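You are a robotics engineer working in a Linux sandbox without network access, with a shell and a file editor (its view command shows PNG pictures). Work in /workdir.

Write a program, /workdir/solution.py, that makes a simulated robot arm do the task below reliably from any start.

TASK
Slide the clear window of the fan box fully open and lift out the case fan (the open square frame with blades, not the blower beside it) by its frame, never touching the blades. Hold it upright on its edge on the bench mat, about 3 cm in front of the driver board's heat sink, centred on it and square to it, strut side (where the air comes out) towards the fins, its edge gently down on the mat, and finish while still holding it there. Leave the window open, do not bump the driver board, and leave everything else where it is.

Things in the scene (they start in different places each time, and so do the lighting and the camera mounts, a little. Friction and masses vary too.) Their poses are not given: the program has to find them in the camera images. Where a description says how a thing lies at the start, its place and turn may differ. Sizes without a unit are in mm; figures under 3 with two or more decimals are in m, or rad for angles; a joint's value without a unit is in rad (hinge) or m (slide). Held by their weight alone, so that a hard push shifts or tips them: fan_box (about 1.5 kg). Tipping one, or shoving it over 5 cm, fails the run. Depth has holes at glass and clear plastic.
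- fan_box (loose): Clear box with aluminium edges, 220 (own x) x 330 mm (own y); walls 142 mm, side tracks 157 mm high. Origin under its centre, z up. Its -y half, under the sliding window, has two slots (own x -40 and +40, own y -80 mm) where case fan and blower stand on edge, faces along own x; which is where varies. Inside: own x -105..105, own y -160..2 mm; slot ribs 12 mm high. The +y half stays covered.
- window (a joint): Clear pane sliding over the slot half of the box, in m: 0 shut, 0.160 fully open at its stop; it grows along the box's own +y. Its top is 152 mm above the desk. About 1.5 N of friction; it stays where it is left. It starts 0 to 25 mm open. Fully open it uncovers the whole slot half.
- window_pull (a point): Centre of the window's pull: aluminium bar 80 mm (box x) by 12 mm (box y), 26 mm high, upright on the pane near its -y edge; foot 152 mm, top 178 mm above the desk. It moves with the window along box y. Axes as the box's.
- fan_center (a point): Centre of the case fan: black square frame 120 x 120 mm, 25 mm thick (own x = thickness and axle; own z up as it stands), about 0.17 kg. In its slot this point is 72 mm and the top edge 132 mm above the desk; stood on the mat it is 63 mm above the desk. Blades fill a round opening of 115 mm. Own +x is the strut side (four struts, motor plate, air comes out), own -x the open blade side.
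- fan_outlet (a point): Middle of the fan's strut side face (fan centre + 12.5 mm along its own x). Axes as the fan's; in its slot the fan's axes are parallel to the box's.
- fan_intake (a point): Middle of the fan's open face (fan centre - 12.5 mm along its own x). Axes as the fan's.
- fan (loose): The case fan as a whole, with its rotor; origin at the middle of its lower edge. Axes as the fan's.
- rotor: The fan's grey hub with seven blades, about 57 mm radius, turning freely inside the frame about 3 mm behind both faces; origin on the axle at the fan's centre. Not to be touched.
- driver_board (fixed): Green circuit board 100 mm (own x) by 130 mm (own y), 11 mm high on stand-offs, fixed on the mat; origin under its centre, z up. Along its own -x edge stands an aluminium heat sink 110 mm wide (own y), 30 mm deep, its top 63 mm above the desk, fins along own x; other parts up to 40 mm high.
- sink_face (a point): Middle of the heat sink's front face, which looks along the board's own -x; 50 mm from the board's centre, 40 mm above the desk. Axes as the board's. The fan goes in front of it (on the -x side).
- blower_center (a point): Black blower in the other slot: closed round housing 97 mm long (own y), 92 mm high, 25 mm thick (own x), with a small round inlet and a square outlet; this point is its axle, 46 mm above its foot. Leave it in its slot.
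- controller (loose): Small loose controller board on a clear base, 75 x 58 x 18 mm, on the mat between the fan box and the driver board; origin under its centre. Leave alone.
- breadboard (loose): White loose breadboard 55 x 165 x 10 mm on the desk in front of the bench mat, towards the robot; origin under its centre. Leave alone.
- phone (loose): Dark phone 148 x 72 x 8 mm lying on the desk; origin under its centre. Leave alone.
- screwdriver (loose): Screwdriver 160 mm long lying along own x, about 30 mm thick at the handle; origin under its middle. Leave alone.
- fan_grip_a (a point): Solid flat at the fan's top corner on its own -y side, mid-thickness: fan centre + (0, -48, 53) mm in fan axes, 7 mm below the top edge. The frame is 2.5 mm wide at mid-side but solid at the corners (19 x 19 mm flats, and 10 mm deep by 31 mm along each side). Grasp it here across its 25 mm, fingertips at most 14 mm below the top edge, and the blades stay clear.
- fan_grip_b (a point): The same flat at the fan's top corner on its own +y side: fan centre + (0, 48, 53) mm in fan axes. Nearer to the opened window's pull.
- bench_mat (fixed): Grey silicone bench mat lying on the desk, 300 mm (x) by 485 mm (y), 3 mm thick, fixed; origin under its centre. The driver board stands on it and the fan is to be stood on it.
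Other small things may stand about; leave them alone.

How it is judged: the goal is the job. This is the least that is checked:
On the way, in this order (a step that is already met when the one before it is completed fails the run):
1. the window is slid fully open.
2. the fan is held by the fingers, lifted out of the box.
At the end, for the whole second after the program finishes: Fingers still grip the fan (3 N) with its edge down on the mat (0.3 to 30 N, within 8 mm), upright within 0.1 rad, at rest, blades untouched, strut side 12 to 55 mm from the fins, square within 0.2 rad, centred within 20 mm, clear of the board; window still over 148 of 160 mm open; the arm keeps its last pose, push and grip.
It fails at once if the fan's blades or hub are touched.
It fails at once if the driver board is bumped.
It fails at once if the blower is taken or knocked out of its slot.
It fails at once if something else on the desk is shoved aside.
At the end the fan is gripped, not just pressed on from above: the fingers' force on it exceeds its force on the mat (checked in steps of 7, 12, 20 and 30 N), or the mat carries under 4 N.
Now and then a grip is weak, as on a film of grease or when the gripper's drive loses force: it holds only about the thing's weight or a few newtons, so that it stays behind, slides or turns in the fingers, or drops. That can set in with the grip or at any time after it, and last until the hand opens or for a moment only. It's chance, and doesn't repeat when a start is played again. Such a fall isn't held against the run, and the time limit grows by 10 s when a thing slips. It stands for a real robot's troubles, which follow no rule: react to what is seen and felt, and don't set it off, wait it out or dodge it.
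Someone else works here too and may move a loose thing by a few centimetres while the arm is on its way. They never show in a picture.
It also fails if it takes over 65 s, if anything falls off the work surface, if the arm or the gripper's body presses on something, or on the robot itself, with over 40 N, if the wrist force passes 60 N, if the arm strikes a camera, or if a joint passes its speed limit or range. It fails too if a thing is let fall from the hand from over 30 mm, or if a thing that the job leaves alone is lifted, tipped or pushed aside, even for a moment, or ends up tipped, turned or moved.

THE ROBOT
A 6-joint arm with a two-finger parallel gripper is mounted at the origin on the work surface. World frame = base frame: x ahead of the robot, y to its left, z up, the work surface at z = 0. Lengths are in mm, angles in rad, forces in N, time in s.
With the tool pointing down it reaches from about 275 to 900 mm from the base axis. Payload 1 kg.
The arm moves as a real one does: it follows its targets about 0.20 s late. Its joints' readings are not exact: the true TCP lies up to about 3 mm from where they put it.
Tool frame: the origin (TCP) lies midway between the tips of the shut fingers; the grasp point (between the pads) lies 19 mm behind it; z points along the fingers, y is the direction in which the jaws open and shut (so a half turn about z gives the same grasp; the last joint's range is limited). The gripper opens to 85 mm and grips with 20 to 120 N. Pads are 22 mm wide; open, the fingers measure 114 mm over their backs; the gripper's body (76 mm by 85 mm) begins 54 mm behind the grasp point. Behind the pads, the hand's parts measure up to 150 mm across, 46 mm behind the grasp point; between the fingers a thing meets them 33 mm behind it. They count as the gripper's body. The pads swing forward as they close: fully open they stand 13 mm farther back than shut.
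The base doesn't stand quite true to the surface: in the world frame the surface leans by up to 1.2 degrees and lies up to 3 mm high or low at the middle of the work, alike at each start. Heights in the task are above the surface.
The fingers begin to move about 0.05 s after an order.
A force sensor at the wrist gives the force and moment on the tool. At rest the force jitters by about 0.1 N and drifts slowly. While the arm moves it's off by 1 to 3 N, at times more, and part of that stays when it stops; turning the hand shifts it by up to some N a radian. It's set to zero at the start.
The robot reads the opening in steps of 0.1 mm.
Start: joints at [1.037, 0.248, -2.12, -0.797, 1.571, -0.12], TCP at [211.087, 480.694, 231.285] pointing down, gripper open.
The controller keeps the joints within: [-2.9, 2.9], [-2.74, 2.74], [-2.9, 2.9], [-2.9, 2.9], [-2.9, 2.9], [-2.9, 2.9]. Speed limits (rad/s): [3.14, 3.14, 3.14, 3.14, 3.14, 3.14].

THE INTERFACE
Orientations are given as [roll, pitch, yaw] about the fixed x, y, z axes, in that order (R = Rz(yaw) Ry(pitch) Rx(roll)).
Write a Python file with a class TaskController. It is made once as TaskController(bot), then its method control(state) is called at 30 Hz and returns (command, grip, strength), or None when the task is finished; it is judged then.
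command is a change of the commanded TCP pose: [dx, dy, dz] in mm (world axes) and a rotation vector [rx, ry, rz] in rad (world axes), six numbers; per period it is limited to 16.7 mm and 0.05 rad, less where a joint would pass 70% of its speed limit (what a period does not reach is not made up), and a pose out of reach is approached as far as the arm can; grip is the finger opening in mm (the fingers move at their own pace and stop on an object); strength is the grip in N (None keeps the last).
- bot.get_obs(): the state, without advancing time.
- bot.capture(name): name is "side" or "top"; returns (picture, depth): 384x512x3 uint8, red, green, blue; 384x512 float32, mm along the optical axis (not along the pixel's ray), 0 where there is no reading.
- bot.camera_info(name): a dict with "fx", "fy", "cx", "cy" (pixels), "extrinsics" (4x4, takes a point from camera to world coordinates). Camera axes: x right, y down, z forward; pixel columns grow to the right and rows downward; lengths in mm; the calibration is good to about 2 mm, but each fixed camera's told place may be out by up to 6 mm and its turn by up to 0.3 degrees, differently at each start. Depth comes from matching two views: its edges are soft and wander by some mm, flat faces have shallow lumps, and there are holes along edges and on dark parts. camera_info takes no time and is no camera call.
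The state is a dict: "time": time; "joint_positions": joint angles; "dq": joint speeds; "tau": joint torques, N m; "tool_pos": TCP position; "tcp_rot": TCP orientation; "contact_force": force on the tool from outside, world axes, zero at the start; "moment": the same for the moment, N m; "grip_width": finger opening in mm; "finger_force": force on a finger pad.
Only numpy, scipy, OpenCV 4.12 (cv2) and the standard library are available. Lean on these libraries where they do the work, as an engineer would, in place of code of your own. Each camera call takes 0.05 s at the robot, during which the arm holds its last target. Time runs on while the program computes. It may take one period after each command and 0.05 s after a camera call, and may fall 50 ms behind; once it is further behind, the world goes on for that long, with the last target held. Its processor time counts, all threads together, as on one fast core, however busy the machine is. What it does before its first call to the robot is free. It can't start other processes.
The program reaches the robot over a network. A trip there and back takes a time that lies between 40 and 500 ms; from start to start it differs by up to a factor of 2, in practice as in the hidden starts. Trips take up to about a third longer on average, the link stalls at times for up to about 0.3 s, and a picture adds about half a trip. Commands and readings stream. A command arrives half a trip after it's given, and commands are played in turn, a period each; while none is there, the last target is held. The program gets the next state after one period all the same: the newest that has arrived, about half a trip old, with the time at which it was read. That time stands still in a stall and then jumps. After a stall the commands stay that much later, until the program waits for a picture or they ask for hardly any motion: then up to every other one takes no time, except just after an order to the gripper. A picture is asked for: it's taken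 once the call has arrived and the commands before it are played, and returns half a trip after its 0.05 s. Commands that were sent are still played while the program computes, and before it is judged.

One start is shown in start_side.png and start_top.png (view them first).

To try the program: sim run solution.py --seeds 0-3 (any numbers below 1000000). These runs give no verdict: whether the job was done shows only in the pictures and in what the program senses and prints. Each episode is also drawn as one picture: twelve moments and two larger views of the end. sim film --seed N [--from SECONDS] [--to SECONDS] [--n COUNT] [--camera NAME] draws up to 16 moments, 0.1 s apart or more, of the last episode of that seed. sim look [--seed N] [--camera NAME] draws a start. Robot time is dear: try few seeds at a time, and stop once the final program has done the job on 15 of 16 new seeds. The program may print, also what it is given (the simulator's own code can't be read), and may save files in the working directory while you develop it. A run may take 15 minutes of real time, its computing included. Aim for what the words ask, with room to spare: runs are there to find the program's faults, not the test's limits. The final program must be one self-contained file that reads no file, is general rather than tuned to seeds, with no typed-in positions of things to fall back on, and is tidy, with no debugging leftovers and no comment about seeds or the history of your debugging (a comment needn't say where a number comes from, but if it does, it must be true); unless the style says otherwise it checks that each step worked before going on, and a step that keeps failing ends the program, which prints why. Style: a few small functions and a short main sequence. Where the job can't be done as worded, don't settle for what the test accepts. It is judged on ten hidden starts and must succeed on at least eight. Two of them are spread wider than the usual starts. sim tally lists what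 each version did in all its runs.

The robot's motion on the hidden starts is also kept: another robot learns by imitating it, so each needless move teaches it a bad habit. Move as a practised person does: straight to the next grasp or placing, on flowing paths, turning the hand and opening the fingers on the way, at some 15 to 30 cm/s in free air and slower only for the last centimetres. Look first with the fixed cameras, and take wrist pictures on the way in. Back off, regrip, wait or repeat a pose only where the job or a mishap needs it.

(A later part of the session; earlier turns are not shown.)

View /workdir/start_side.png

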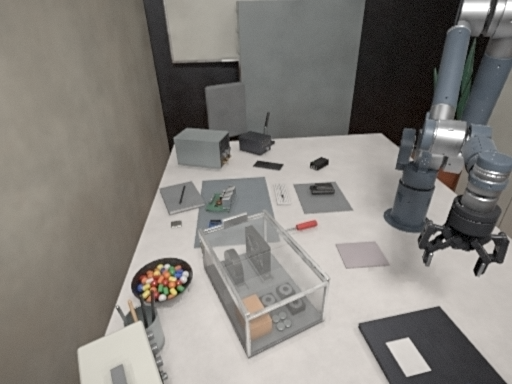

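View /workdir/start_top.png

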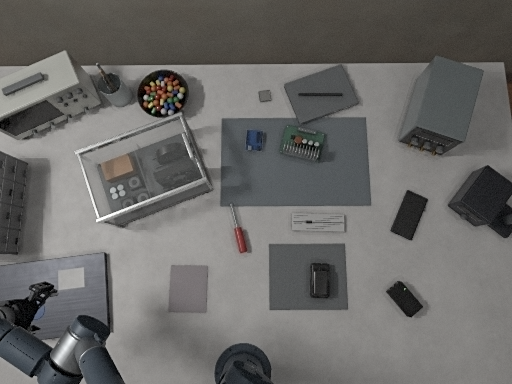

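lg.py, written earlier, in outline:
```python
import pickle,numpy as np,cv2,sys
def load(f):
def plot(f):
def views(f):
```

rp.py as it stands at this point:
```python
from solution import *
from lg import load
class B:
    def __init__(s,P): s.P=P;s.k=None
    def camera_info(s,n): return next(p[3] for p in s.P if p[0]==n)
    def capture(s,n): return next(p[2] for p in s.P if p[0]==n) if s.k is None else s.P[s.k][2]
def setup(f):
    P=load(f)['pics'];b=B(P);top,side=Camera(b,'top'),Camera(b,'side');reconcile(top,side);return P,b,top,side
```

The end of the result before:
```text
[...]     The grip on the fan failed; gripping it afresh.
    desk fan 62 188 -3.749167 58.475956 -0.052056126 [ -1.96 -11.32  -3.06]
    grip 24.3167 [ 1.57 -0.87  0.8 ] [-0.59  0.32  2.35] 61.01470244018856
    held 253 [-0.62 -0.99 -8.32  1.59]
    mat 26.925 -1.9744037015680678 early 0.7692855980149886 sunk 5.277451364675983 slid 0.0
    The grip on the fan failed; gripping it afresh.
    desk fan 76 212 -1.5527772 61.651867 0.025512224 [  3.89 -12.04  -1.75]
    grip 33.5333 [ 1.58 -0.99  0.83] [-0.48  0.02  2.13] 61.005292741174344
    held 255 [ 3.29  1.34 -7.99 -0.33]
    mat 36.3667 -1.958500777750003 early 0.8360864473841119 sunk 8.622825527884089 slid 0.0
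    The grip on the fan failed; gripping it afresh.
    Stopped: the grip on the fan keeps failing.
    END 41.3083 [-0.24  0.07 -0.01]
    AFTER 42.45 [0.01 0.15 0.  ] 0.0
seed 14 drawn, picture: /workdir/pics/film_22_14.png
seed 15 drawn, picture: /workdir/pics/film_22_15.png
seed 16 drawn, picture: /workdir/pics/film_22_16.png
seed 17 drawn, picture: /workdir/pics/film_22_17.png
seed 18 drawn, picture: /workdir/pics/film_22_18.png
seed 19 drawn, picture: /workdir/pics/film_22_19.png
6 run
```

```bash
cd /workdir; python3 -c "
from lg import *
for f,a,b in (('309565',11.3,18.5),('311963',11,12.7),('289261',41,42.7)):
  print(f)
  for s,c,T in load(f)['st'][::2 if b-a>3 else 1]:
    if a<s['time']<b: print('%.2f'%s['time'],s['tool_pos'],T[:3,3],s['contact_force'],s['moment'],round(s['finger_force'],1))"
```

```text
309565
11.32 [565.809 -96.454 303.322] [ 578.094 -176.128  265.662] [ 0.388  0.171 -0.267] [-0.088 -0.004 -0.007] 60.9
11.38 [ 567.904 -111.834  298.591] [ 579.479 -186.21   252.75 ] [-0.383 -0.419 -0.52 ] [-0.088  0.008 -0.005] 60.9
11.44 [ 569.643 -124.979  293.33 ] [ 580.635 -194.231  238.445] [-0.167  0.857 -0.643] [-0.086  0.001  0.004] 60.9
11.52 [ 571.884 -141.115  285.046] [ 581.543 -200.09   223.158] [-0.669 -0.222 -0.973] [-0.101  0.014 -0.005] 60.9
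11.58 [ 573.729 -154.423  276.052] [ 582.185 -203.754  207.997] [ 0.764  0.225 -1.287] [-0.108  0.008 -0.004] 60.9
11.64 [ 575.351 -165.101  266.964] [ 582.575 -205.552  194.924] [ 0.198  0.289 -1.252] [-0.108  0.04  -0.005] 60.9
11.72 [ 578.418 -177.565  254.884] [ 582.772 -206.172  185.634] [ 0.804 -0.72  -0.48 ] [-0.133 -0.011  0.002] 60.8
11.78 [ 580.295 -186.439  242.229] [ 582.855 -206.303  180.571] [ 0.457 -0.854 -0.747] [-0.133 -0.009 -0.001] 60.8
11.85 [ 580.815 -192.861  227.291] [ 582.882 -206.326  178.749] [ 0.333 -0.228 -2.021] [-0.124  0.018 -0.006] 60.8
11.92 [ 581.038 -197.272  212.746] [ 582.886 -206.329  178.473] [ 0.017  0.262 -2.072] [-0.123  0.012 -0.002] 60.8
12.22 [ 582.955 -204.425  181.323] [ 582.896 -206.331  177.72 ] [ 0.16   0.143 -1.793] [-0.089  0.024 -0.001] 60.8
12.28 [ 583.533 -205.274  180.544] [ 582.948 -206.339  173.92 ] [ 0.256  0.167 -1.39 ] [-0.078  0.015  0.001] 60.8
12.35 [ 583.591 -205.876  179.814] [ 583.04  -206.353  167.074] [ 0.004  0.17  -1.51 ] [-0.076  0.038 -0.008] 60.8
12.42 [ 583.646 -206.254  179.334] [ 583.143 -206.369  159.475] [-0.083  0.078 -1.503] [-0.073  0.044 -0.002] 60.8
12.48 [ 583.912 -206.601  178.856] [ 583.245 -206.385  151.875] [-0.12   0.055 -1.203] [-0.075  0.044 -0.008] 60.8
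12.56 [ 584.325 -206.998  176.721] [ 583.348 -206.401  144.276] [ 0.417 -0.074 -0.878] [-0.074  0.033 -0.005] 60.8
12.62 [ 584.347 -207.053  172.882] [ 583.451 -206.417  136.677] [-0.092  0.112 -0.484] [-0.082  0.028  0.001] 60.8
12.68 [ 584.036 -206.99   166.597] [ 583.551 -206.432  129.216] [ 0.539  0.037 -0.911] [-0.073  0.038 -0.002] 60.8
12.75 [ 583.828 -206.919  159.461] [ 583.626 -206.444  123.656] [ 0.63   0.403 -1.658] [-0.07   0.038 -0.007] 60.8
12.82 [ 583.957 -206.997  152.325] [ 583.654 -206.448  121.617] [ 0.447  0.128 -1.38 ] [-0.074  0.043 -0.002] 60.8
12.88 [ 584.128 -207.033  145.03 ] [ 583.66  -206.449  121.178] [ 0.539  0.511 -1.628] [-0.078  0.028  0.001] 60.8
12.95 [ 584.158 -207.063  137.679] [ 583.668 -206.45   120.578] [-0.121  0.072 -1.12 ] [-0.072  0.024 -0.003] 60.8
13.02 [ 583.902 -206.987  130.934] [ 583.676 -206.451  119.978] [-0.306  0.55  -2.386] [-0.08   0.027 -0.005] 60.8
13.07 [ 583.725 -206.88   126.617] [ 583.684 -206.453  119.378] [-0.104  0.496 -2.562] [-0.078  0.044 -0.01 ] 60.8
13.15 [ 584.088 -207.032  123.878] [ 583.692 -206.454  118.778] [ 0.052  0.446 -1.72 ] [-0.066  0.041 -0.001] 60.8
13.21 [ 584.512 -207.22   122.871] [ 583.7   -206.455  118.178] [ 0.153  0.219 -1.469] [-0.075  0.023 -0.006] 60.8
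13.28 [ 584.695 -207.312  121.836] [ 583.708 -206.456  117.578] [-0.028  0.046 -1.385] [-0.072  0.036 -0.007] 60.8
13.36 [ 584.651 -207.261  120.758] [ 583.717 -206.458  116.978] [-0.005  0.08  -1.583] [-0.073  0.041 -0.005] 60.8
13.42 [ 584.625 -207.258  120.095] [ 583.725 -206.459  116.379] [-0.187  0.102 -1.648] [-0.084  0.034  0.   ] 60.8
13.47 [ 584.597 -207.264  119.434] [ 583.733 -206.46   115.779] [-0.037  0.049 -1.542] [-0.068  0.033 -0.001] 60.8
13.55 [ 584.564 -207.25   118.616] [ 583.741 -206.461  115.179] [ 0.063  0.079 -1.531] [-0.072  0.037 -0.005] 60.8
13.62 [ 584.529 -207.231  117.909] [ 583.749 -206.463  114.579] [ 0.055  0.003 -1.5  ] [-0.068  0.032 -0.005] 60.8
13.68 [ 584.508 -207.212  117.235] [ 583.757 -206.464  113.979] [-0.007  0.026 -1.477] [-0.07   0.035 -0.005] 60.8
13.76 [ 584.528 -207.204  116.516] [ 583.765 -206.465  113.379] [-0.078  0.004 -1.482] [-0.069  0.035  0.001] 60.8
13.82 [ 584.491 -207.203  115.927] [ 583.773 -206.466  112.779] [ 0.135  0.091 -1.637] [-0.07   0.035 -0.006] 60.8
13.88 [ 584.489 -207.181  115.308] [ 583.781 -206.468  112.179] [-0.042 -0.082 -1.444] [-0.073  0.036 -0.007] 60.8
13.96 [ 584.466 -207.201  114.581] [ 583.789 -206.469  111.579] [ 0.139  0.098 -1.445] [-0.073  0.04   0.002] 60.8
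14.02 [ 584.478 -207.205  114.075] [ 583.798 -206.47   110.979] [-0.011  0.206 -1.532] [-0.075  0.038 -0.005] 60.8
14.08 [ 584.638 -207.282  113.65 ] [ 583.806 -206.471  110.379] [-0.385  0.093  0.27 ] [ 0.02   0.167 -0.001] 61.0
14.15 [ 585.011 -207.406  113.608] [ 583.762 -206.465  113.619] [-0.894  0.479  2.361] [0.118 0.402 0.018] 61.3
14.21 [ 585.401 -207.6    113.652] [ 583.762 -206.465  113.651] [-1.073  0.652  3.482] [0.151 0.426 0.029] 61.4
14.29 [ 585.875 -207.835  113.578] [ 583.762 -206.465  113.739] [-1.764  0.933  6.556] [0.242 0.651 0.034] 61.7
14.34 [ 586.005 -207.895  113.566] [ 583.762 -206.465  113.847] [-1.571  0.806  6.478] [0.233 0.585 0.033] 61.8
14.43 [ 585.996 -207.884  113.585] [ 583.762 -206.465  113.952] [-1.608  0.82   6.728] [0.219 0.609 0.03 ] 61.8
14.48 [ 586.015 -207.872  113.62 ] [ 583.762 -206.465  114.056] [-1.65   0.835  6.837] [0.239 0.628 0.029] 61.8
14.55 [ 586.025 -207.896  113.607] [ 583.762 -206.465  114.158] [-1.733  0.864  6.715] [0.228 0.617 0.037] 61.8
14.62 [ 585.991 -207.893  113.588] [ 583.762 -206.465  114.26 ] [-1.63   0.884  6.641] [0.222 0.601 0.031] 61.8
14.68 [ 586.022 -207.902  113.621] [ 583.762 -206.465  114.364] [-1.569  0.859  6.749] [0.229 0.613 0.028] 61.8
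14.75 [ 586.002 -207.879  113.617] [ 583.762 -206.465  114.467] [-1.637  0.767  6.677] [0.223 0.598 0.029] 61.8
14.82 [ 586.009 -207.858  113.603] [ 583.762 -206.465  114.566] [-1.439  0.761  6.351] [0.204 0.554 0.031] 61.7
14.88 [ 585.947 -207.879  113.635] [ 583.762 -206.465  114.649] [-1.258  0.598  5.54 ] [0.181 0.481 0.024] 61.6
14.95 [ 585.92  -207.836  113.625] [ 583.762 -206.465  114.723] [-1.177  0.675  5.087] [0.157 0.438 0.034] 61.6
15.02 [ 585.864 -207.798  113.631] [ 583.762 -206.465  114.787] [-0.959  0.39   4.615] [0.129 0.368 0.034] 61.5
15.08 [ 585.711 -207.717  113.666] [ 583.762 -206.465  114.84 ] [ 0.166 -0.146  3.669] [-0.019  0.068  0.032] 61.4
15.15 [ 585.438 -207.607  113.68 ] [ 583.762 -206.465  114.855] [ 1.184 -0.521  1.87 ] [-0.128 -0.215 -0.042] 61.2
15.22 [ 585.018 -207.358  113.652] [ 583.762 -206.465  114.857] [ 0.485 -0.139  1.576] [-0.092 -0.146 -0.027] 61.2
15.28 [ 584.652 -207.25   113.656] [ 583.762 -206.465  114.844] [ 0.541 -0.062  0.74 ] [-0.08  -0.115 -0.027] 61.1
15.35 [ 584.339 -207.088  113.658] [ 583.762 -206.465  114.816] [ 0.401 -0.201  0.16 ] [-0.071 -0.094 -0.021] 61.0
15.43 [ 584.072 -206.92   113.629] [ 583.762 -206.465  114.781] [ 0.348 -0.068 -0.383] [-0.059 -0.056 -0.021] 61.0
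15.48 [ 583.934 -206.83   113.639] [ 583.762 -206.465  114.74 ] [ 0.25  -0.082 -0.611] [-0.048 -0.034 -0.016] 60.9
15.55 [ 583.797 -206.859  113.641] [ 583.762 -206.465  114.69 ] [ 0.239 -0.108 -1.091] [-0.046 -0.001 -0.008] 60.9
15.62 [ 583.759 -206.772  113.68 ] [ 583.762 -206.465  114.636] [ 0.119  0.109 -1.254] [-0.034  0.019 -0.005] 60.9
15.68 [ 583.765 -206.787  113.76 ] [ 583.762 -206.465  114.58 ] [ 0.021 -0.028 -1.319] [-0.043  0.022  0.001] 60.9
15.75 [ 583.78  -206.83   113.823] [ 583.762 -206.465  114.521] [-0.003  0.113 -1.47 ] [-0.054  0.028  0.001] 60.9
15.82 [ 583.744 -206.844  113.847] [ 583.762 -206.465  114.463] [ 0.035  0.096 -1.391] [-0.056  0.024 -0.002] 60.9
15.88 [ 583.784 -206.843  113.875] [ 583.762 -206.465  114.403] [ 0.108  0.066 -1.435] [-0.062  0.025  0.001] 60.9
15.95 [ 583.768 -206.864  113.854] [ 583.762 -206.465  114.344] [ 0.097  0.114 -1.441] [-0.061  0.033 -0.   ] 60.9
16.02 [ 583.776 -206.839  113.857] [ 583.762 -206.465  114.284] [ 0.137 -0.044 -1.42 ] [-0.059  0.03   0.001] 60.9
16.09 [ 583.719 -206.857  113.812] [ 583.762 -206.465  114.227] [ 0.113  0.028 -1.323] [-0.056  0.031 -0.009] 60.9
16.16 [ 583.774 -206.825  113.851] [ 583.762 -206.465  114.168] [ 0.024  0.129 -1.458] [-0.061  0.028 -0.001] 60.9
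16.23 [ 583.76  -206.871  113.854] [ 583.762 -206.465  114.108] [ 0.118  0.129 -1.424] [-0.063  0.032 -0.005] 60.9
16.27 [ 583.771 -206.833  113.867] [ 583.762 -206.465  114.051] [ 0.08  -0.004 -1.395] [-0.057  0.028 -0.001] 60.9
16.36 [ 583.751 -206.846  113.834] [ 583.762 -206.465  113.991] [ 0.085  0.054 -1.495] [-0.061  0.031 -0.   ] 60.9
16.42 [ 583.779 -206.837  113.839] [ 583.762 -206.465  113.932] [ 0.119  0.077 -1.406] [-0.055  0.027 -0.003] 60.9
16.48 [ 583.763 -206.83   113.845] [ 583.762 -206.465  113.873] [ 0.095  0.028 -1.386] [-0.052  0.028 -0.002] 60.9
16.55 [ 583.759 -206.842  113.83 ] [ 583.762 -206.465  113.813] [ 0.163  0.099 -1.443] [-0.063  0.036  0.003] 60.9
16.62 [ 583.942 -206.938  114.002] [ 583.762 -206.465  113.753] [ 0.228  0.268 -1.52 ] [-0.072  0.032 -0.011] 60.8
16.68 [ 584.111 -207.079  114.2  ] [ 583.762 -206.465  113.692] [ 0.162  0.022 -1.494] [-0.079  0.031 -0.   ] 60.8
16.76 [ 584.189 -207.056  114.261] [ 583.762 -206.465  113.633] [ 0.072 -0.017 -1.447] [-0.074  0.035 -0.008] 60.8
16.81 [ 584.188 -207.072  114.244] [ 583.762 -206.465  113.573] [-0.008  0.023 -1.438] [-0.07   0.031  0.002] 60.8
16.88 [ 584.345 -207.144  114.391] [ 583.762 -206.465  113.516] [ 0.101 -0.007 -1.34 ] [-0.072  0.036 -0.007] 60.8
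16.94 [ 584.372 -207.169  114.405] [ 583.762 -206.465  113.457] [ 0.193  0.058 -1.461] [-0.072  0.042 -0.009] 60.8
17.02 [ 584.44  -207.166  114.446] [ 583.762 -206.465  113.399] [ 0.024  0.133 -1.407] [-0.064  0.033 -0.003] 60.8
17.08 [ 584.44  -207.17   114.191] [ 583.762 -206.465  113.341] [ 0.09   0.033 -1.466] [-0.074  0.032  0.004] 60.8
17.15 [ 584.347 -207.147  113.848] [ 583.762 -206.465  113.283] [ 0.097  0.035 -1.245] [-0.051  0.045  0.001] 60.9
17.22 [ 584.395 -207.154  113.714] [ 583.762 -206.465  113.234] [-0.013  0.088 -0.829] [-0.043  0.054  0.009] 60.9
17.28 [ 584.474 -207.204  113.669] [ 583.762 -206.465  113.193] [-0.114  0.03  -0.305] [-0.032  0.09   0.016] 61.0
17.35 [ 584.505 -207.215  113.646] [ 583.762 -206.465  113.163] [-0.38   0.114  0.2  ] [-0.01   0.162  0.012] 61.0
17.42 [ 584.641 -207.29   113.658] [ 583.762 -206.465  113.142] [-0.391  0.228  0.585] [0.036 0.186 0.024] 61.1
17.48 [ 584.686 -207.269  113.596] [ 583.762 -206.465  113.13 ] [-0.615  0.187  0.944] [0.044 0.229 0.022] 61.1
17.55 [ 584.782 -207.295  113.64 ] [ 583.762 -206.465  113.127] [-0.674  0.338  1.474] [0.064 0.273 0.022] 61.2
17.62 [ 584.82  -207.347  113.632] [ 583.762 -206.465  113.132] [-0.882  0.376  1.925] [0.094 0.325 0.026] 61.2
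17.68 [ 584.818 -207.36   113.618] [ 583.762 -206.465  113.148] [-1.035  0.551  2.495] [0.108 0.373 0.015] 61.3
17.75 [ 584.87  -207.376  113.614] [ 583.762 -206.465  113.173] [-1.137  0.595  2.817] [0.123 0.405 0.023] 61.3
17.82 [ 584.875 -207.378  113.607] [ 583.762 -206.465  113.203] [-1.248  0.57   3.112] [0.129 0.426 0.022] 61.4
17.88 [ 584.904 -207.387  113.588] [ 583.762 -206.465  113.242] [-1.34   0.582  3.471] [0.143 0.456 0.022] 61.4
17.95 [ 584.917 -207.356  113.574] [ 583.762 -206.465  113.287] [-1.373  0.565  3.783] [0.151 0.472 0.02 ] 61.4
18.02 [ 584.96  -207.413  113.63 ] [ 583.762 -206.465  113.335] [-1.343  0.548  4.019] [0.163 0.495 0.021] 61.4
18.08 [ 584.956 -207.412  113.594] [ 583.762 -206.465  113.388] [-1.297  0.686  4.127] [0.166 0.5   0.024] 61.5
18.15 [ 584.946 -207.403  113.596] [ 583.762 -206.465  113.414] [-1.377  0.604  4.143] [0.169 0.507 0.016] 61.5
18.23 [ 584.953 -207.379  113.613] [ 583.762 -206.465  113.414] [-1.355  0.521  4.182] [0.167 0.507 0.017] 61.5
18.28 [ 584.941 -207.371  113.587] [ 583.762 -206.465  113.414] [-1.374  0.603  4.149] [0.168 0.507 0.024] 61.5
18.35 [ 584.86  -207.295  113.431] [ 583.762 -206.465  113.414] [ 0.231 -0.096 -0.395] [-0.065 -0.038 -0.029] 15.7
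18.42 [ 584.35  -207.01   112.515] [ 583.762 -206.465  113.414] [-0.39   0.183 -0.573] [0.019 0.044 0.005] 0.0
18.48 [ 584.796 -207.221  113.022] [ 583.762 -206.465  113.414] [ 0.385 -0.112  0.173] [-0.018  0.001  0.006] 0.0
311963
11.17 [ 498.108 -146.815  179.149] [ 498.029 -146.65   174.425] [-0.103 -0.182 -2.276] [-0.1    0.016 -0.005] 60.6
11.20 [ 498.492 -147.033  178.532] [ 498.052 -146.65   173.   ] [ 0.017  0.098 -1.948] [-0.091  0.019 -0.008] 60.6
11.23 [ 498.722 -147.157  177.977] [ 498.089 -146.65   170.625] [ 0.141 -0.036 -1.872] [-0.103  0.021 -0.005] 60.6
11.27 [ 498.885 -147.215  177.515] [ 498.139 -146.649  167.44 ] [ 0.007  0.141 -1.823] [-0.098  0.021 -0.004] 60.6
11.30 [ 498.952 -147.229  177.11 ] [ 498.197 -146.649  163.78 ] [ 0.137  0.229 -2.032] [-0.096  0.024 -0.003] 60.6
11.33 [ 499.016 -147.241  176.745] [ 498.256 -146.648  159.98 ] [-0.044  0.258 -2.055] [-0.093  0.041 -0.004] 60.6
11.37 [ 499.137 -147.285  176.317] [ 498.316 -146.648  156.18 ] [-0.214  0.222 -1.923] [-0.093  0.042 -0.008] 60.6
11.40 [ 499.356 -147.368  175.792] [ 498.375 -146.647  152.381] [ 0.241  0.148 -1.493] [-0.083  0.025 -0.005] 60.6
11.43 [ 499.526 -147.428  174.863] [ 498.435 -146.647  148.581] [ 0.145  0.094 -1.459] [-0.093  0.024 -0.002] 60.6
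11.46 [ 499.641 -147.47   173.881] [ 498.495 -146.646  144.782] [-0.034 -0.204 -1.291] [-0.088  0.038 -0.006] 60.6
11.49 [ 499.739 -147.478  172.029] [ 498.554 -146.646  140.982] [-0.123 -0.133 -1.397] [-0.092  0.023 -0.015] 60.6
11.53 [ 499.79  -147.487  169.678] [ 498.614 -146.645  137.183] [-0.204  0.065 -1.143] [-0.088  0.017 -0.003] 60.6
11.57 [ 499.644 -147.459  165.969] [ 498.674 -146.644  133.383] [-0.1   -0.012 -1.189] [-0.09   0.024 -0.002] 60.6
11.60 [ 499.52  -147.401  162.658] [ 498.733 -146.644  129.584] [-0.139  0.335 -1.295] [-0.093  0.032  0.003] 60.6
11.62 [ 499.456 -147.356  160.058] [ 498.791 -146.643  125.923] [-0.124  0.064 -1.54 ] [-0.088  0.03   0.002] 60.6
11.67 [ 499.375 -147.352  155.618] [ 498.841 -146.643  122.738] [-0.112  0.308 -2.095] [-0.09   0.036 -0.001] 60.6
11.69 [ 499.384 -147.332  152.933] [ 498.878 -146.643  120.363] [-0.224  0.343 -2.407] [-0.09   0.042 -0.006] 60.6
11.73 [ 499.498 -147.401  148.486] [ 498.9   -146.642  118.938] [-0.242  0.447 -2.255] [-0.093  0.022 -0.007] 60.6
11.77 [ 499.65  -147.446  144.891] [ 498.91  -146.642  118.324] [ 0.441  0.231 -2.389] [-0.094  0.033 -0.006] 60.6
11.79 [ 499.672 -147.448  142.074] [ 498.912 -146.642  118.185] [ 0.508  0.048 -2.018] [-0.097  0.025  0.006] 60.6
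11.82 [ 499.727 -147.471  138.376] [ 498.917 -146.642  117.885] [ 0.241 -0.255 -2.167] [-0.098  0.015 -0.007] 60.6
11.86 [ 499.692 -147.497  134.692] [ 498.922 -146.642  117.585] [ 0.022 -0.323 -2.646] [-0.099  0.019 -0.004] 60.6
11.90 [ 499.575 -147.444  130.317] [ 498.926 -146.642  117.285] [-0.177  0.114 -2.737] [-0.102  0.018 -0.   ] 60.6
11.93 [ 499.441 -147.407  127.924] [ 498.931 -146.642  116.985] [-0.232  0.13  -2.574] [-0.103  0.023 -0.007] 60.6
11.97 [ 499.275 -147.332  124.621] [ 498.936 -146.642  116.685] [-0.378 -0.225 -2.714] [-0.098  0.04  -0.002] 60.6
12.00 [ 499.272 -147.329  122.722] [ 498.941 -146.642  116.385] [-0.592  0.055 -2.791] [-0.1    0.045  0.003] 60.6
12.03 [ 499.346 -147.363  121.664] [ 498.945 -146.642  116.085] [-0.18   0.073 -2.89 ] [-0.093  0.044 -0.001] 60.6
12.06 [ 499.59  -147.408  120.702] [ 498.95  -146.642  115.785] [-0.232  0.118 -2.502] [-0.091  0.033 -0.003] 60.6
12.10 [ 499.889 -147.487  119.833] [ 498.955 -146.642  115.485] [-0.086  0.198 -1.959] [-0.101  0.02  -0.002] 60.6
12.13 [ 500.013 -147.551  119.265] [ 498.959 -146.642  115.185] [ 0.138  0.167 -1.861] [-0.099  0.018  0.002] 60.6
12.17 [ 500.115 -147.572  118.76 ] [ 498.964 -146.642  114.886] [ 0.038 -0.022 -2.065] [-0.1    0.019 -0.007] 60.6
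12.19 [ 500.098 -147.605  118.404] [ 498.969 -146.642  114.586] [ 0.014 -0.026 -2.29 ] [-0.09   0.023 -0.001] 60.6
12.23 [ 500.082 -147.575  117.844] [ 498.973 -146.642  114.286] [ 0.101 -0.127 -2.104] [-0.095  0.032  0.006] 60.6
12.26 [ 500.079 -147.569  117.513] [ 498.978 -146.642  113.986] [ 0.054  0.072 -2.235] [-0.097  0.025 -0.004] 60.6
12.30 [ 500.075 -147.575  117.046] [ 498.983 -146.642  113.686] [-0.029  0.066 -1.968] [-0.092  0.038 -0.002] 60.6
12.33 [ 500.098 -147.586  116.696] [ 498.988 -146.642  113.386] [-0.062 -0.01  -1.984] [-0.1    0.033 -0.006] 60.6
12.36 [ 500.019 -147.516  116.377] [ 498.992 -146.641  113.086] [-1.07   0.397 -0.942] [0.066 0.355 0.09 ] 60.5
12.39 [ 500.183 -147.109  116.014] [ 498.997 -146.641  112.786] [ 0.532  0.743 -2.014] [ 0.013 -0.273 -0.054] 59.9
12.43 [ 500.532 -147.545  115.995] [ 499.002 -146.641  112.486] [ 0.118  0.305 -0.808] [0.017 0.051 0.02 ] 59.7
12.47 [ 500.516 -147.705  115.764] [ 498.951 -146.642  115.74 ] [-0.348 -0.481 -0.359] [-0.068  0.015 -0.018] 59.7
12.49 [ 500.611 -147.643  115.517] [ 498.951 -146.642  115.74 ] [ 0.115 -0.314 -0.417] [-0.056  0.016 -0.006] 40.3
12.53 [ 500.714 -147.607  115.237] [ 498.951 -146.642  115.74 ] [ 0.355 -0.271 -0.439] [-0.043 -0.024 -0.015] 37.9
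12.57 [ 500.61  -147.692  114.81 ] [ 498.951 -146.642  115.74 ] [ 0.168 -0.421 -0.485] [-0.065 -0.006 -0.011] 36.0
12.59 [ 500.446 -147.666  114.429] [ 498.951 -146.642  115.74 ] [ 0.046 -0.394 -0.68 ] [-0.072 -0.01  -0.01 ] 35.8
12.62 [ 500.267 -147.447  113.976] [ 498.951 -146.642  115.74 ] [ 0.272 -0.158 -1.15 ] [-0.044 -0.039 -0.015] 35.7
12.66 [ 500.007 -147.259  113.785] [ 498.951 -146.642  115.74 ] [-0.449  0.331 -0.858] [ 0.018  0.041 -0.006] 0.0
289261
41.01 [ 528.928 -246.991  133.872] [ 528.034 -246.472  129.755] [ 0.23  -0.101 -1.908] [-0.105 -0.001  0.007] 64.5
41.04 [ 528.939 -247.055  133.382] [ 528.038 -246.473  129.455] [ 0.091  0.037 -1.953] [-0.101  0.018  0.014] 64.5
41.08 [ 529.039 -247.083  132.958] [ 528.043 -246.474  129.155] [ 0.272  0.18  -2.103] [-0.101  0.016  0.004] 64.5
41.11 [ 529.148 -247.13   132.589] [ 528.047 -246.474  128.855] [ 0.258  0.092 -1.975] [-0.099  0.007  0.009] 64.5
41.14 [ 529.259 -247.229  132.246] [ 528.052 -246.475  128.555] [ 0.244 -0.045 -2.025] [-0.101  0.007  0.004] 64.5
41.17 [ 529.348 -247.243  131.848] [ 528.056 -246.476  128.255] [ 0.346 -0.132 -2.246] [-0.101  0.01   0.001] 64.5
41.21 [ 529.407 -247.287  131.47 ] [ 528.061 -246.477  127.955] [ 0.253  0.057 -2.124] [-0.106  0.021  0.004] 64.5
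41.24 [ 529.448 -247.35   131.12 ] [ 528.065 -246.478  127.655] [ 0.15   0.037 -1.963] [-0.101  0.012  0.002] 64.5
41.27 [ 529.526 -247.385  130.784] [ 528.07  -246.479  127.355] [ 0.158  0.163 -1.928] [-0.104  0.018  0.003] 64.5
41.31 [ 529.653 -247.438  130.504] [ 528.074 -246.48   127.055] [ 0.141  0.126 -1.824] [-0.096  0.004  0.007] 64.5
41.34 [ 529.728 -247.457  130.191] [ 528.079 -246.48   126.755] [ 0.058  0.185 -2.084] [-0.105  0.018  0.005] 64.5
41.38 [ 529.789 -247.484  129.911] [ 528.083 -246.481  126.455] [ 0.168 -0.09  -2.019] [-0.093  0.008  0.004] 64.5
41.42 [ 529.9   -247.503  129.577] [ 528.088 -246.482  126.155] [ 0.175 -0.072 -1.895] [-0.107  0.     0.002] 64.5
41.44 [ 529.832 -247.475  129.281] [ 528.092 -246.483  125.855] [ 0.362  0.12  -1.745] [-0.107  0.01   0.002] 64.5
41.48 [ 529.686 -247.418  128.864] [ 528.097 -246.484  125.555] [ 0.055  0.039 -1.815] [-0.11   0.015 -0.002] 64.5
41.51 [ 529.528 -247.335  128.37 ] [ 528.101 -246.485  125.255] [ 0.078  0.067 -1.969] [-0.103  0.012  0.002] 64.5
41.54 [ 529.392 -247.243  127.93 ] [ 528.106 -246.486  124.955] [ 0.103  0.212 -1.837] [-0.099  0.021 -0.001] 64.5
41.58 [ 529.313 -247.159  127.555] [ 528.11  -246.486  124.655] [ 0.139  0.244 -1.971] [-0.102  0.023  0.005] 64.5
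41.61 [ 529.269 -247.137  127.217] [ 528.115 -246.487  124.355] [ 0.146  0.082 -1.951] [-0.102  0.012  0.011] 64.5
41.64 [ 529.236 -247.125  126.872] [ 528.119 -246.488  124.055] [ 0.157  0.176 -2.07 ] [-0.104  0.016 -0.003] 64.5
41.67 [ 529.215 -247.124  126.55 ] [ 528.124 -246.489  123.755] [ 0.345  0.179 -2.059] [-0.103  0.012  0.001] 64.5
41.71 [ 529.217 -247.092  126.239] [ 528.128 -246.49   123.455] [ 0.233 -0.082 -2.006] [-0.099  0.016  0.002] 64.5
41.74 [ 529.19  -247.103  125.948] [ 528.133 -246.491  123.155] [ 0.221 -0.034 -2.053] [-0.107  0.015  0.003] 64.5
41.77 [ 529.145 -247.099  125.584] [ 528.137 -246.492  122.855] [ 0.28   0.066 -2.083] [-0.1    0.01   0.012] 64.5
41.81 [ 529.103 -247.087  125.267] [ 528.142 -246.493  122.555] [ 0.152  0.169 -1.894] [-0.103  0.012  0.003] 64.5
41.84 [ 529.113 -247.031  124.956] [ 528.146 -246.493  122.255] [ 0.153  0.143 -2.122] [-0.1    0.009  0.008] 64.5
41.88 [ 529.101 -247.053  124.635] [ 528.151 -246.494  121.956] [ 0.113 -0.063 -1.963] [-0.101  0.011  0.009] 64.5
41.91 [ 529.097 -247.061  124.331] [ 528.155 -246.495  121.656] [ 0.221  0.172 -1.84 ] [-0.104  0.013  0.007] 64.5
41.94 [ 529.101 -247.045  124.012] [ 528.16  -246.496  121.356] [ 0.369  0.164 -1.849] [-0.112  0.009  0.001] 64.5
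41.98 [ 529.1   -247.05   123.722] [ 528.164 -246.497  121.056] [ 0.214  0.198 -1.877] [-0.105  0.01   0.004] 64.5
42.02 [ 529.09  -247.058  123.353] [ 528.169 -246.498  120.756] [ 0.264  0.084 -1.658] [-0.101  0.011  0.003] 64.5
42.04 [ 529.094 -247.038  123.121] [ 528.173 -246.499  120.456] [ 0.219 -0.046 -1.931] [-0.11   0.01   0.007] 64.5
42.08 [ 529.093 -246.977  122.784] [ 528.178 -246.499  120.156] [ 0.255 -0.013 -1.794] [-0.108  0.014 -0.002] 64.5
42.11 [ 529.071 -247.01   122.486] [ 528.182 -246.5    119.856] [ 0.338  0.1   -1.548] [-0.106  0.003  0.007] 64.5
42.14 [ 529.104 -247.026  122.215] [ 528.187 -246.501  119.556] [ 0.388  0.029 -1.881] [-0.11   0.016  0.008] 64.5
42.18 [ 529.086 -247.009  121.797] [ 528.191 -246.502  119.256] [ 0.289  0.167 -1.856] [-0.108  0.01   0.004] 64.5
42.22 [ 529.105 -247.023  121.542] [ 528.196 -246.503  118.956] [ 0.123  0.149 -1.976] [-0.104  0.011  0.005] 64.5
42.24 [ 529.052 -247.052  121.271] [ 528.2   -246.504  118.656] [ 0.196  0.15  -1.903] [-0.099  0.009  0.006] 64.5
42.27 [ 529.058 -247.05   120.958] [ 528.204 -246.505  118.356] [ 0.07   0.185 -1.928] [-0.104  0.016 -0.001] 64.5
42.31 [ 529.093 -247.046  120.684] [ 528.209 -246.505  118.056] [ 0.21   0.116 -1.852] [-0.101  0.009  0.01 ] 64.5
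42.34 [ 529.081 -247.019  120.387] [ 528.213 -246.506  117.756] [ 0.428  0.223 -1.969] [-0.108  0.011  0.002] 64.5
42.38 [ 529.118 -247.07   120.138] [ 528.218 -246.507  117.456] [ 0.187  0.031 -1.551] [-0.109  0.025  0.01 ] 64.5
42.42 [ 529.167 -247.11   119.808] [ 528.222 -246.508  117.156] [ 0.091 -0.106 -1.253] [-0.079  0.042  0.004] 64.5
42.44 [ 529.255 -247.196  119.734] [ 528.227 -246.509  116.856] [ 0.149 -0.216 -1.148] [-0.076  0.05   0.016] 64.6
42.48 [ 529.36  -247.184  119.501] [ 528.231 -246.51   116.556] [ 0.058 -0.381 -0.791] [-0.068  0.062  0.026] 64.6
42.51 [ 529.492 -247.203  119.347] [ 528.19  -246.502  119.325] [ 0.218 -0.253 -0.485] [-0.048  0.061  0.026] 64.6
42.54 [ 529.572 -247.161  119.105] [ 528.19  -246.502  119.325] [ 0.181 -0.208 -0.248] [-0.038  0.059  0.021] 64.7
42.58 [ 529.651 -247.237  118.833] [ 528.19  -246.502  119.325] [ 0.119 -0.385  0.404] [-0.033  0.074  0.028] 64.7
42.61 [ 529.68  -247.261  118.669] [ 528.19  -246.502  119.325] [ 0.199 -0.482  0.56 ] [-0.024  0.076  0.026] 64.8
42.64 [ 529.758 -247.262  118.456] [ 528.19  -246.502  119.325] [ 0.117 -0.668  0.819] [-0.029  0.061  0.017] 64.8
42.67 [ 529.742 -247.178  118.298] [ 528.19  -246.502  119.325] [ 0.515 -0.348  0.387] [0.021 0.003 0.005] 48.0
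```

```bash
cd /workdir; cat > v8.py <<'E'
from rp import *
import sys
for f in '310384 288684 285203 298055 312578 309565 285729 289261 316518 298992 311963'.split():
    S=[s[0] for s in load(f)['st']];i=next(k for k,s in enumerate(S) if s['finger_force']>30)
    m=np.array([s['moment']@tool_pose(s)[:3,1] for s in S]);z=np.array([s['tool_pos'][2] for s in S]);m0=np.median(m[i-12:i-6])
    j=next(k for k in range(i+40,len(S)) if z[k]<130)
    print(f,'%.3f'%m0,' '.join('%4d'%(1000*(m[k-9:k].mean()-m0)) for k in range(i+15,j,5)))
for s,c,T in load('311963')['st'][::2]:
    if 7.7<s['time']<9.3: print('%.2f'%s['time'],s['tool_pos'],s['contact_force'],s['moment'],round(s['finger_force'],1),s['grip_width'])
P,b,top,side=setup('311963');print(top.desk,side.desk,find_board(top))
E
python3 v8.py; python3 lg.py 311963
```

View /workdir/pics/v.png

```text
310384 -0.016  -31  -13  -44  -76  -77  -51   15  -19  -66  -90  -27  -47  -76  -93 -116 -130 -127 -108  -90  -84  -84  -82  -82  -81  -79  -83
288684 -0.020  -38  -44  -81  -72  -66   12   32  -43  -60  -68  -68  -71  -72  -74  -89 -111 -129 -117  -87  -79  -76  -75  -74  -72  -73  -73  -72  -71
285203 -0.017  -27  -56 -102  -84  -74   -5    0  -63  -78  -78  -78  -80  -79  -79  -89 -101 -122 -135 -118  -92  -87  -87  -85  -85  -85  -82  -81  -82  -87
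298055 -0.011  -42  -61  -99 -104 -104  -25    0  -76  -98 -101 -102 -104 -111 -116 -132 -151 -160 -137 -115 -111 -109 -109 -108 -108 -108 -106 -107
312578 -0.021  -11  -35  -75  -67  -65   10   13  -50  -64  -68  -70  -68  -71  -76  -80  -92 -112 -131 -117  -88  -83  -78  -76  -76  -77  -75  -72  -76  -78
309565 -0.004   -8  -25  -69  -70  -66  -18   15  -28  -57  -65  -67  -70  -74  -82  -98 -116 -112  -88  -77  -76  -77
285729 -0.001  -77  -59  -76  -67  -70   -1   23  -47  -66  -69  -71  -72  -75  -75  -76  -80  -88 -107 -129 -110  -75  -70  -70
289261 -0.009 -180  -73 -112 -100  -97  -21  -13  -75  -90  -96  -95  -96 -100 -103 -106 -115 -140 -160 -137 -102  -97  -98
316518 -0.003  -50  -59  -89  -72  -68   -1   19  -47  -64  -69  -72  -73  -80  -92 -108 -125 -117  -87  -77  -74  -75
298992 -0.015 -208  -76  -25  -68  -60  -37    9  -17  -48  -54  -61  -65  -65  -67  -74  -86 -104 -113  -87  -65  -63  -64
311963 -0.013 -372 -164  -66  -61  -72  -18   13  -44  -69  -75  -78  -80  -89 -103 -120 -134 -117  -88  -81  -80
7.72 [550.668 207.008 121.37 ] [ 0.081  0.06  -0.111] [-0.002  0.013 -0.002] 0.0 50.028000000000006
7.79 [550.73  207.055 120.938] [-0.102 -0.112 -0.106] [-0.002  0.012 -0.005] 0.0 41.712
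7.85 [550.648 207.131 120.687] [-0.244  0.689 -0.405] [ 0.059  0.039 -0.003] 0.0 33.0
7.92 [550.801 207.315 120.871] [-0.305  1.013 -0.166] [0.137 0.031 0.049] 60.8 23.364000000000004
7.98 [550.903 207.007 120.836] [-1.143 -0.456  2.119] [-0.056  0.219  0.007] 61.2 23.364000000000004
8.06 [550.938 207.035 120.835] [-1.423 -0.617  2.793] [-0.1    0.33  -0.006] 61.3 23.364000000000004
8.12 [550.989 207.013 120.828] [-2.034 -0.815  4.09 ] [-0.124  0.5    0.005] 61.4 23.364000000000004
8.18 [551.015 207.033 120.845] [-2.455 -0.988  4.803] [-0.16   0.566  0.007] 61.5 23.364000000000004
8.25 [551.03  207.001 120.811] [-2.68  -1.103  5.3  ] [-0.175  0.631  0.003] 61.6 23.364000000000004
8.32 [550.999 207.003 120.787] [-2.665 -1.152  5.223] [-0.172  0.607  0.004] 61.6 23.364000000000004
8.38 [551.037 206.998 120.837] [-1.86  -0.792  4.033] [-0.133  0.455  0.007] 61.5 23.364000000000004
8.45 [549.605 206.61  121.101] [ 1.174  0.429 -1.832] [ 0.039 -0.153 -0.026] 60.7 23.364000000000004
8.53 [547.228 204.955 125.391] [ 1.687 -1.067 -5.001] [-0.384 -0.452 -0.144] 60.4 23.364000000000004
8.59 [547.334 205.063 135.222] [ 0.92  -1.84  -2.001] [-0.317 -0.079 -0.034] 60.7 23.364000000000004
8.65 [547.114 205.996 145.819] [-0.167  1.083 -2.581] [-0.056  0.051 -0.004] 60.6 23.364000000000004
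8.72 [547.484 205.282 161.479] [-0.382 -0.986 -2.526] [-0.211 -0.003 -0.009] 60.6 23.364000000000004
8.79 [547.469 206.067 176.842] [-0.167  0.782 -2.428] [0.009 0.051 0.   ] 60.6 23.364000000000004
8.86 [547.705 205.506 192.672] [ 0.135 -0.733 -1.879] [-0.131  0.015 -0.002] 60.6 23.364000000000004
8.93 [547.427 205.954 208.655] [-0.421  0.313 -2.75 ] [-0.018  0.058  0.001] 60.6 23.364000000000004
8.98 [547.429 205.599 222.854] [-0.931 -0.469 -2.265] [-0.108  0.032 -0.001] 60.6 23.364000000000004
9.06 [547.14  205.781 241.089] [-0.851  0.057 -2.172] [-0.051  0.046 -0.003] 60.6 23.364000000000004
9.12 [546.848 205.371 257.351] [-0.542  0.481 -1.806] [-0.021  0.021 -0.004] 60.6 23.364000000000004
9.19 [546.31  201.947 272.78 ] [-0.667  1.564 -0.924] [0.072 0.027 0.007] 60.6 23.364000000000004
9.25 [545.387 194.813 283.824] [-0.969  0.817 -1.111] [ 0.015  0.009 -0.002] 60.6 23.364000000000004
Traceback (most recent call last):
  File "/workdir/v8.py", line 10, in <module>
    P,b,top,side=setup('311963');print(top.desk,side.desk,find_board(top))
                 ~~~~~^^^^^^^^^^
  File "/workdir/rp.py", line 8, in setup
    P=load(f)['pics'];b=B(P);top,side=Camera(b,'top'),Camera(b,'side');reconcile(top,side);return P,b,top,side
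                                      ~~~~~~^^^^^^^^^
  File "/workdir/solution.py", line 97, in __init__
    self.look()
    ~~~~~~~~~^^
  File "/workdir/solution.py", line 104, in look
    self.tool = tool_pose(self.bot.get_obs())
                          ^^^^^^^^^^^^^^^^
AttributeError: 'B' object has no attribute 'get_obs'
```

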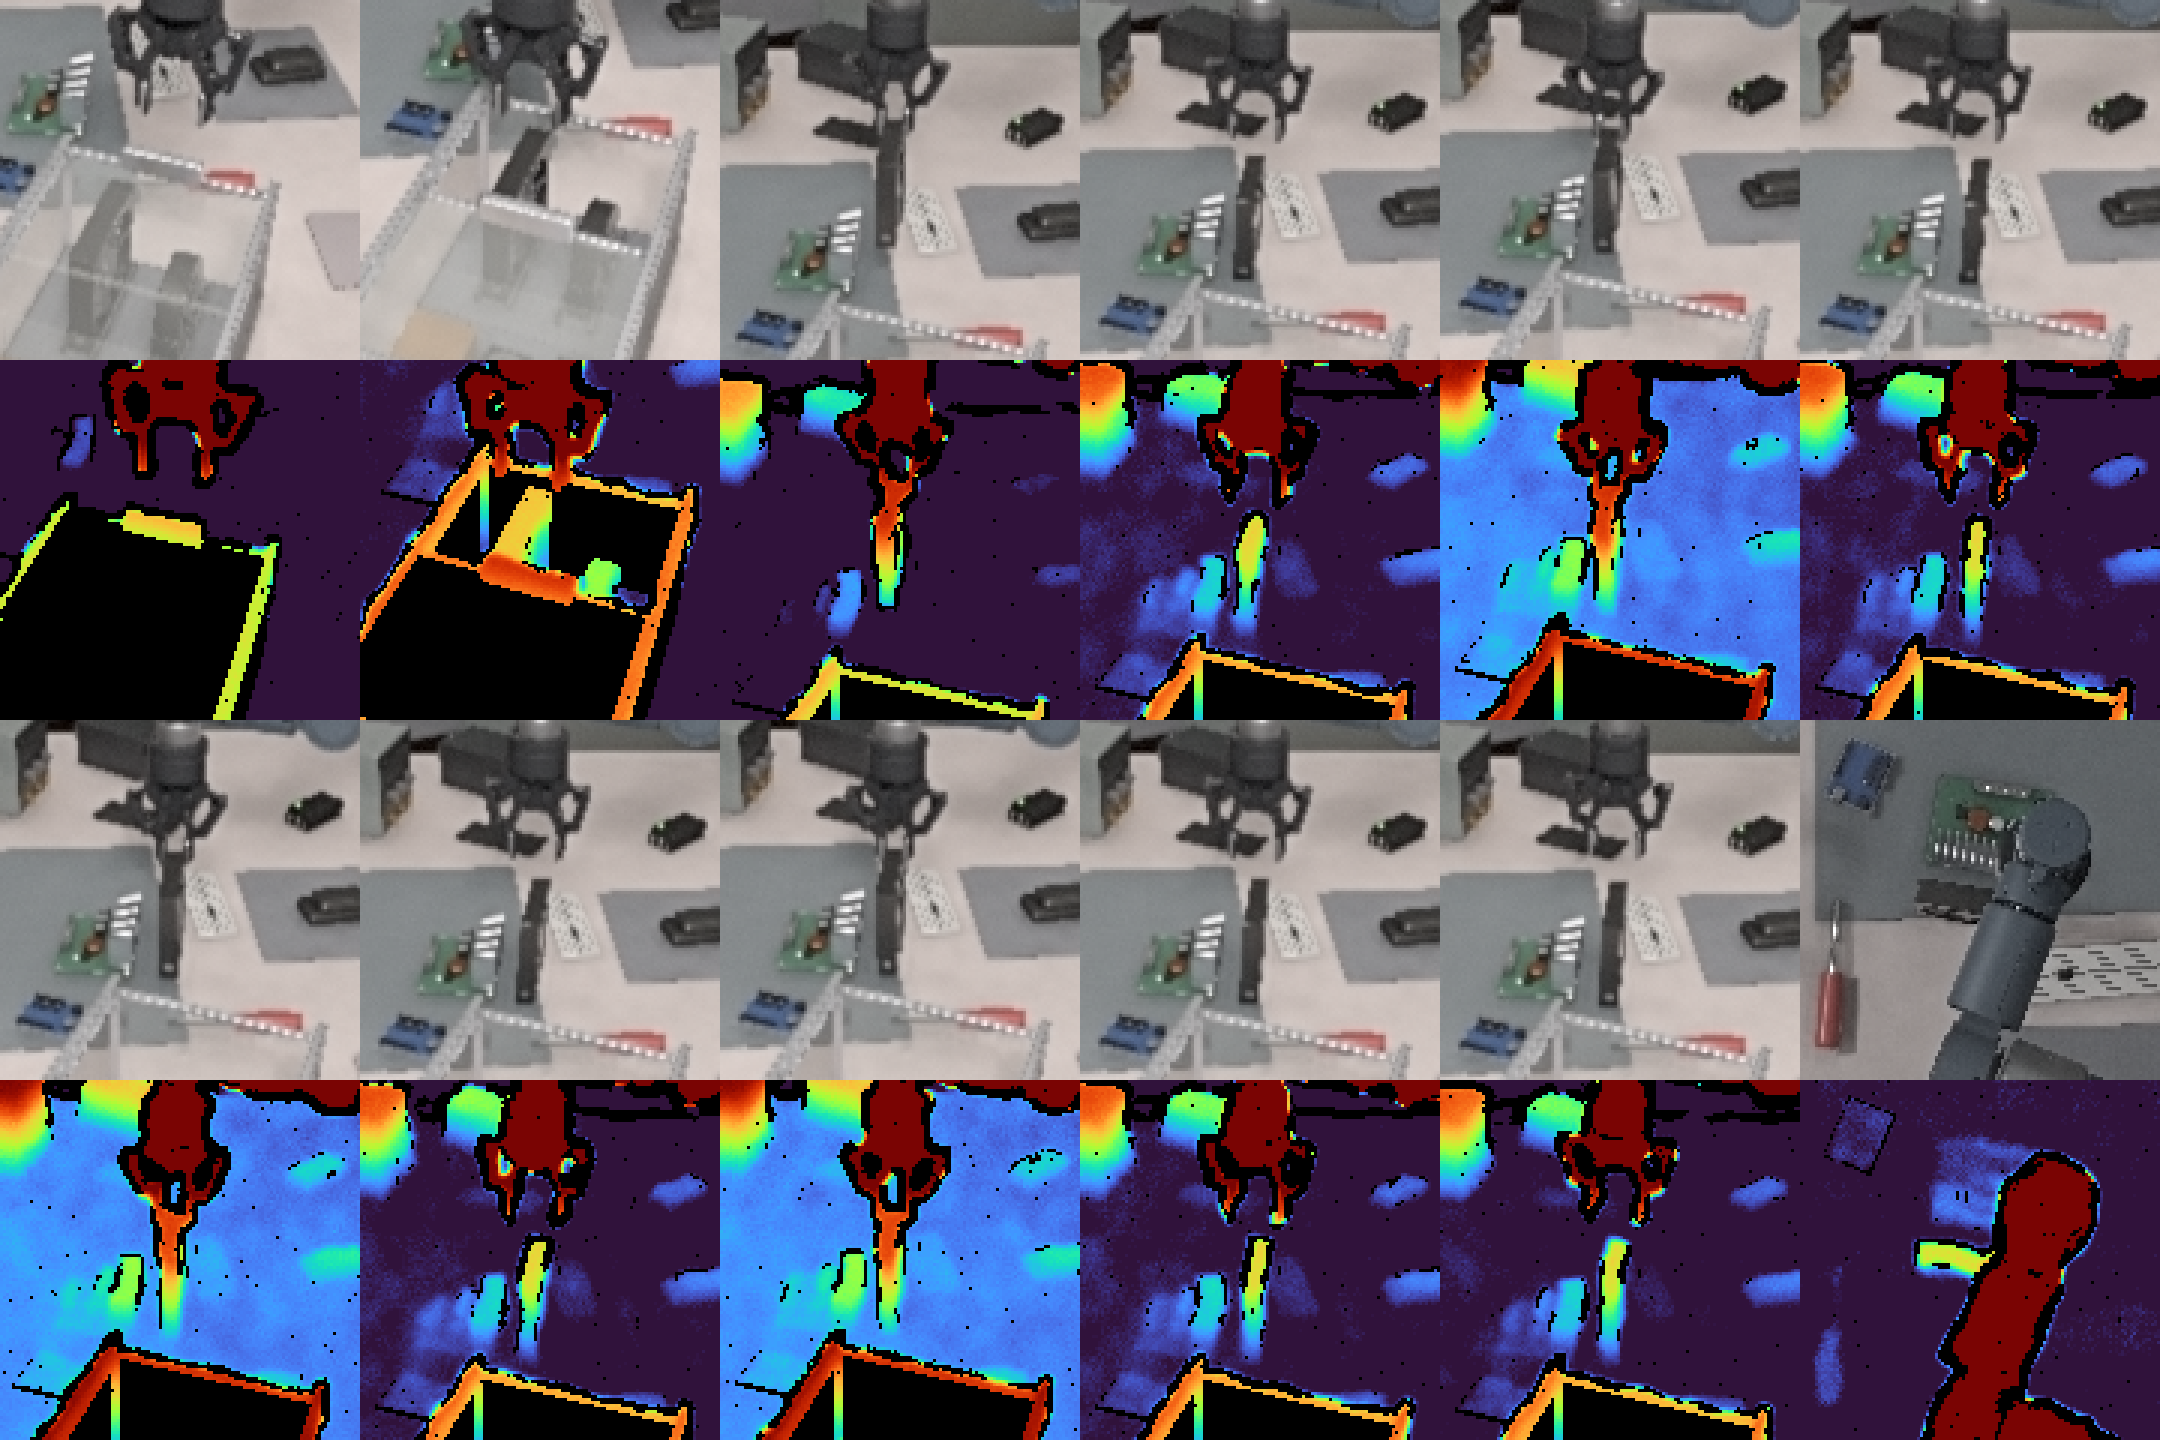

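```bash
cd /workdir; sed -i 's/^def setup/    def get_obs(s): return s.P[s.k or 0][1]\ndef setup/' rp.py; cat > v8.py <<'E'
from rp import *
for f in '310384 288684 315049 285203 298055 312578 309565 285729 289261 316518 298992 311963'.split():
    S=list({s[0]['time']:s[0] for s in load(f)['st']}.values());i=next(k for k,s in enumerate(S) if s['finger_force']>30)
    z=np.array([s['tool_pos'][2] for s in S])
    def M(k):
        R=S[k-12:k];T=tool_pose(R[-1]);t=np.array([s['time'] for s in R]);a=2*np.polyfit(t-t[0],[s['tool_pos']@T[:3,0] for s in R],2)[0]
        return np.average([s['moment']@T[:3,1] for s in R],weights=np.hanning(14)[1:-1]),a
    j=next((k for k in range(i+40,len(S)) if z[k]<130),len(S));m0=M(i-4)[0]
    A=np.array([M(k) for k in range(i+30,j)]);k_=np.polyfit(A[:,1],A[:,0],1)[0]
    print(f,'%.3f %.2e'%(m0,k_),' '.join('%4d'%(1000*(m-m0-1.0e-4*a)) for m,a in A[::4]))
E
python3 v8.py
```

```text
310384 -0.016 -1.32e-04  -75  -76  -76  -29  105   25 -135  -97   48  -32  -74  -96 -123 -153 -170 -164 -137 -106  -88  -84  -84  -84  -82  -82  -80  -79  -81  -85
288684 -0.020 -1.38e-04  -67  -64  -44  100  107   -8  -53  -64  -70  -70  -70  -74  -76  -85 -103 -133 -164 -174 -142  -96  -83  -80  -77  -77  -76  -74  -73  -73  -73  -73  -71
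315049 -0.023 -8.39e-05    7    7   11   96  146   65   25    6    4   -3  -12  -30  -57  -69  -64  -44  -16   -7   -6   -3   -2   -2
285203 -0.018 -1.30e-04  -79  -75  -45   82   55  -22  -61  -76  -76  -77  -78  -81  -78  -84  -96 -110 -136 -168 -179 -150 -102  -89  -90  -87  -84  -83  -84  -83  -80  -81  -80  -84
298055 -0.012 -1.35e-04  -92 -102  -93   46   80  -34  -85  -95 -101 -102 -103 -108 -115 -125 -151 -179 -202 -196 -152 -117 -113 -110 -110 -109 -108 -107 -107 -106 -105 -106
312578 -0.021 -1.37e-04  -65  -64  -33  100   76  -19  -54  -64  -70  -70  -69  -70  -75  -78  -86 -100 -125 -152 -176 -158 -100  -89  -85  -81  -78  -76  -77  -77  -74  -73  -75  -77
309565 -0.003 -1.26e-04  -79  -70  -66   21  107   23  -36  -59  -66  -69  -72  -75  -82  -96 -120 -148 -149 -125  -90  -81  -79  -79
285729 -0.001 -1.26e-04  -65  -70  -61   65  115  -10  -61  -68  -70  -71  -71  -73  -76  -78  -78  -83  -94 -109 -141 -180 -151  -99  -74  -72  -71
289261 -0.010 -1.37e-04  -95  -91  -58   68   47  -38  -71  -90  -94  -94  -95  -98  -99 -103 -110 -122 -148 -192 -194 -160 -114  -97  -99  -95
316518 -0.003 -1.30e-04  -73  -70  -45   83   83  -12  -52  -66  -70  -73  -73  -79  -92 -110 -138 -164 -160 -125  -90  -80  -78  -75
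298992 -0.015 -1.25e-04  -69  -55  -59    9   98   30  -31  -48  -53  -61  -63  -64  -66  -73  -82 -100 -125 -157 -141  -90  -67  -66  -63
311963 -0.014 -1.38e-04  -71  -75  -68   39   91   10  -45  -72  -74  -78  -83  -89 -102 -123 -152 -174 -161 -122  -90  -81  -80  -82
```

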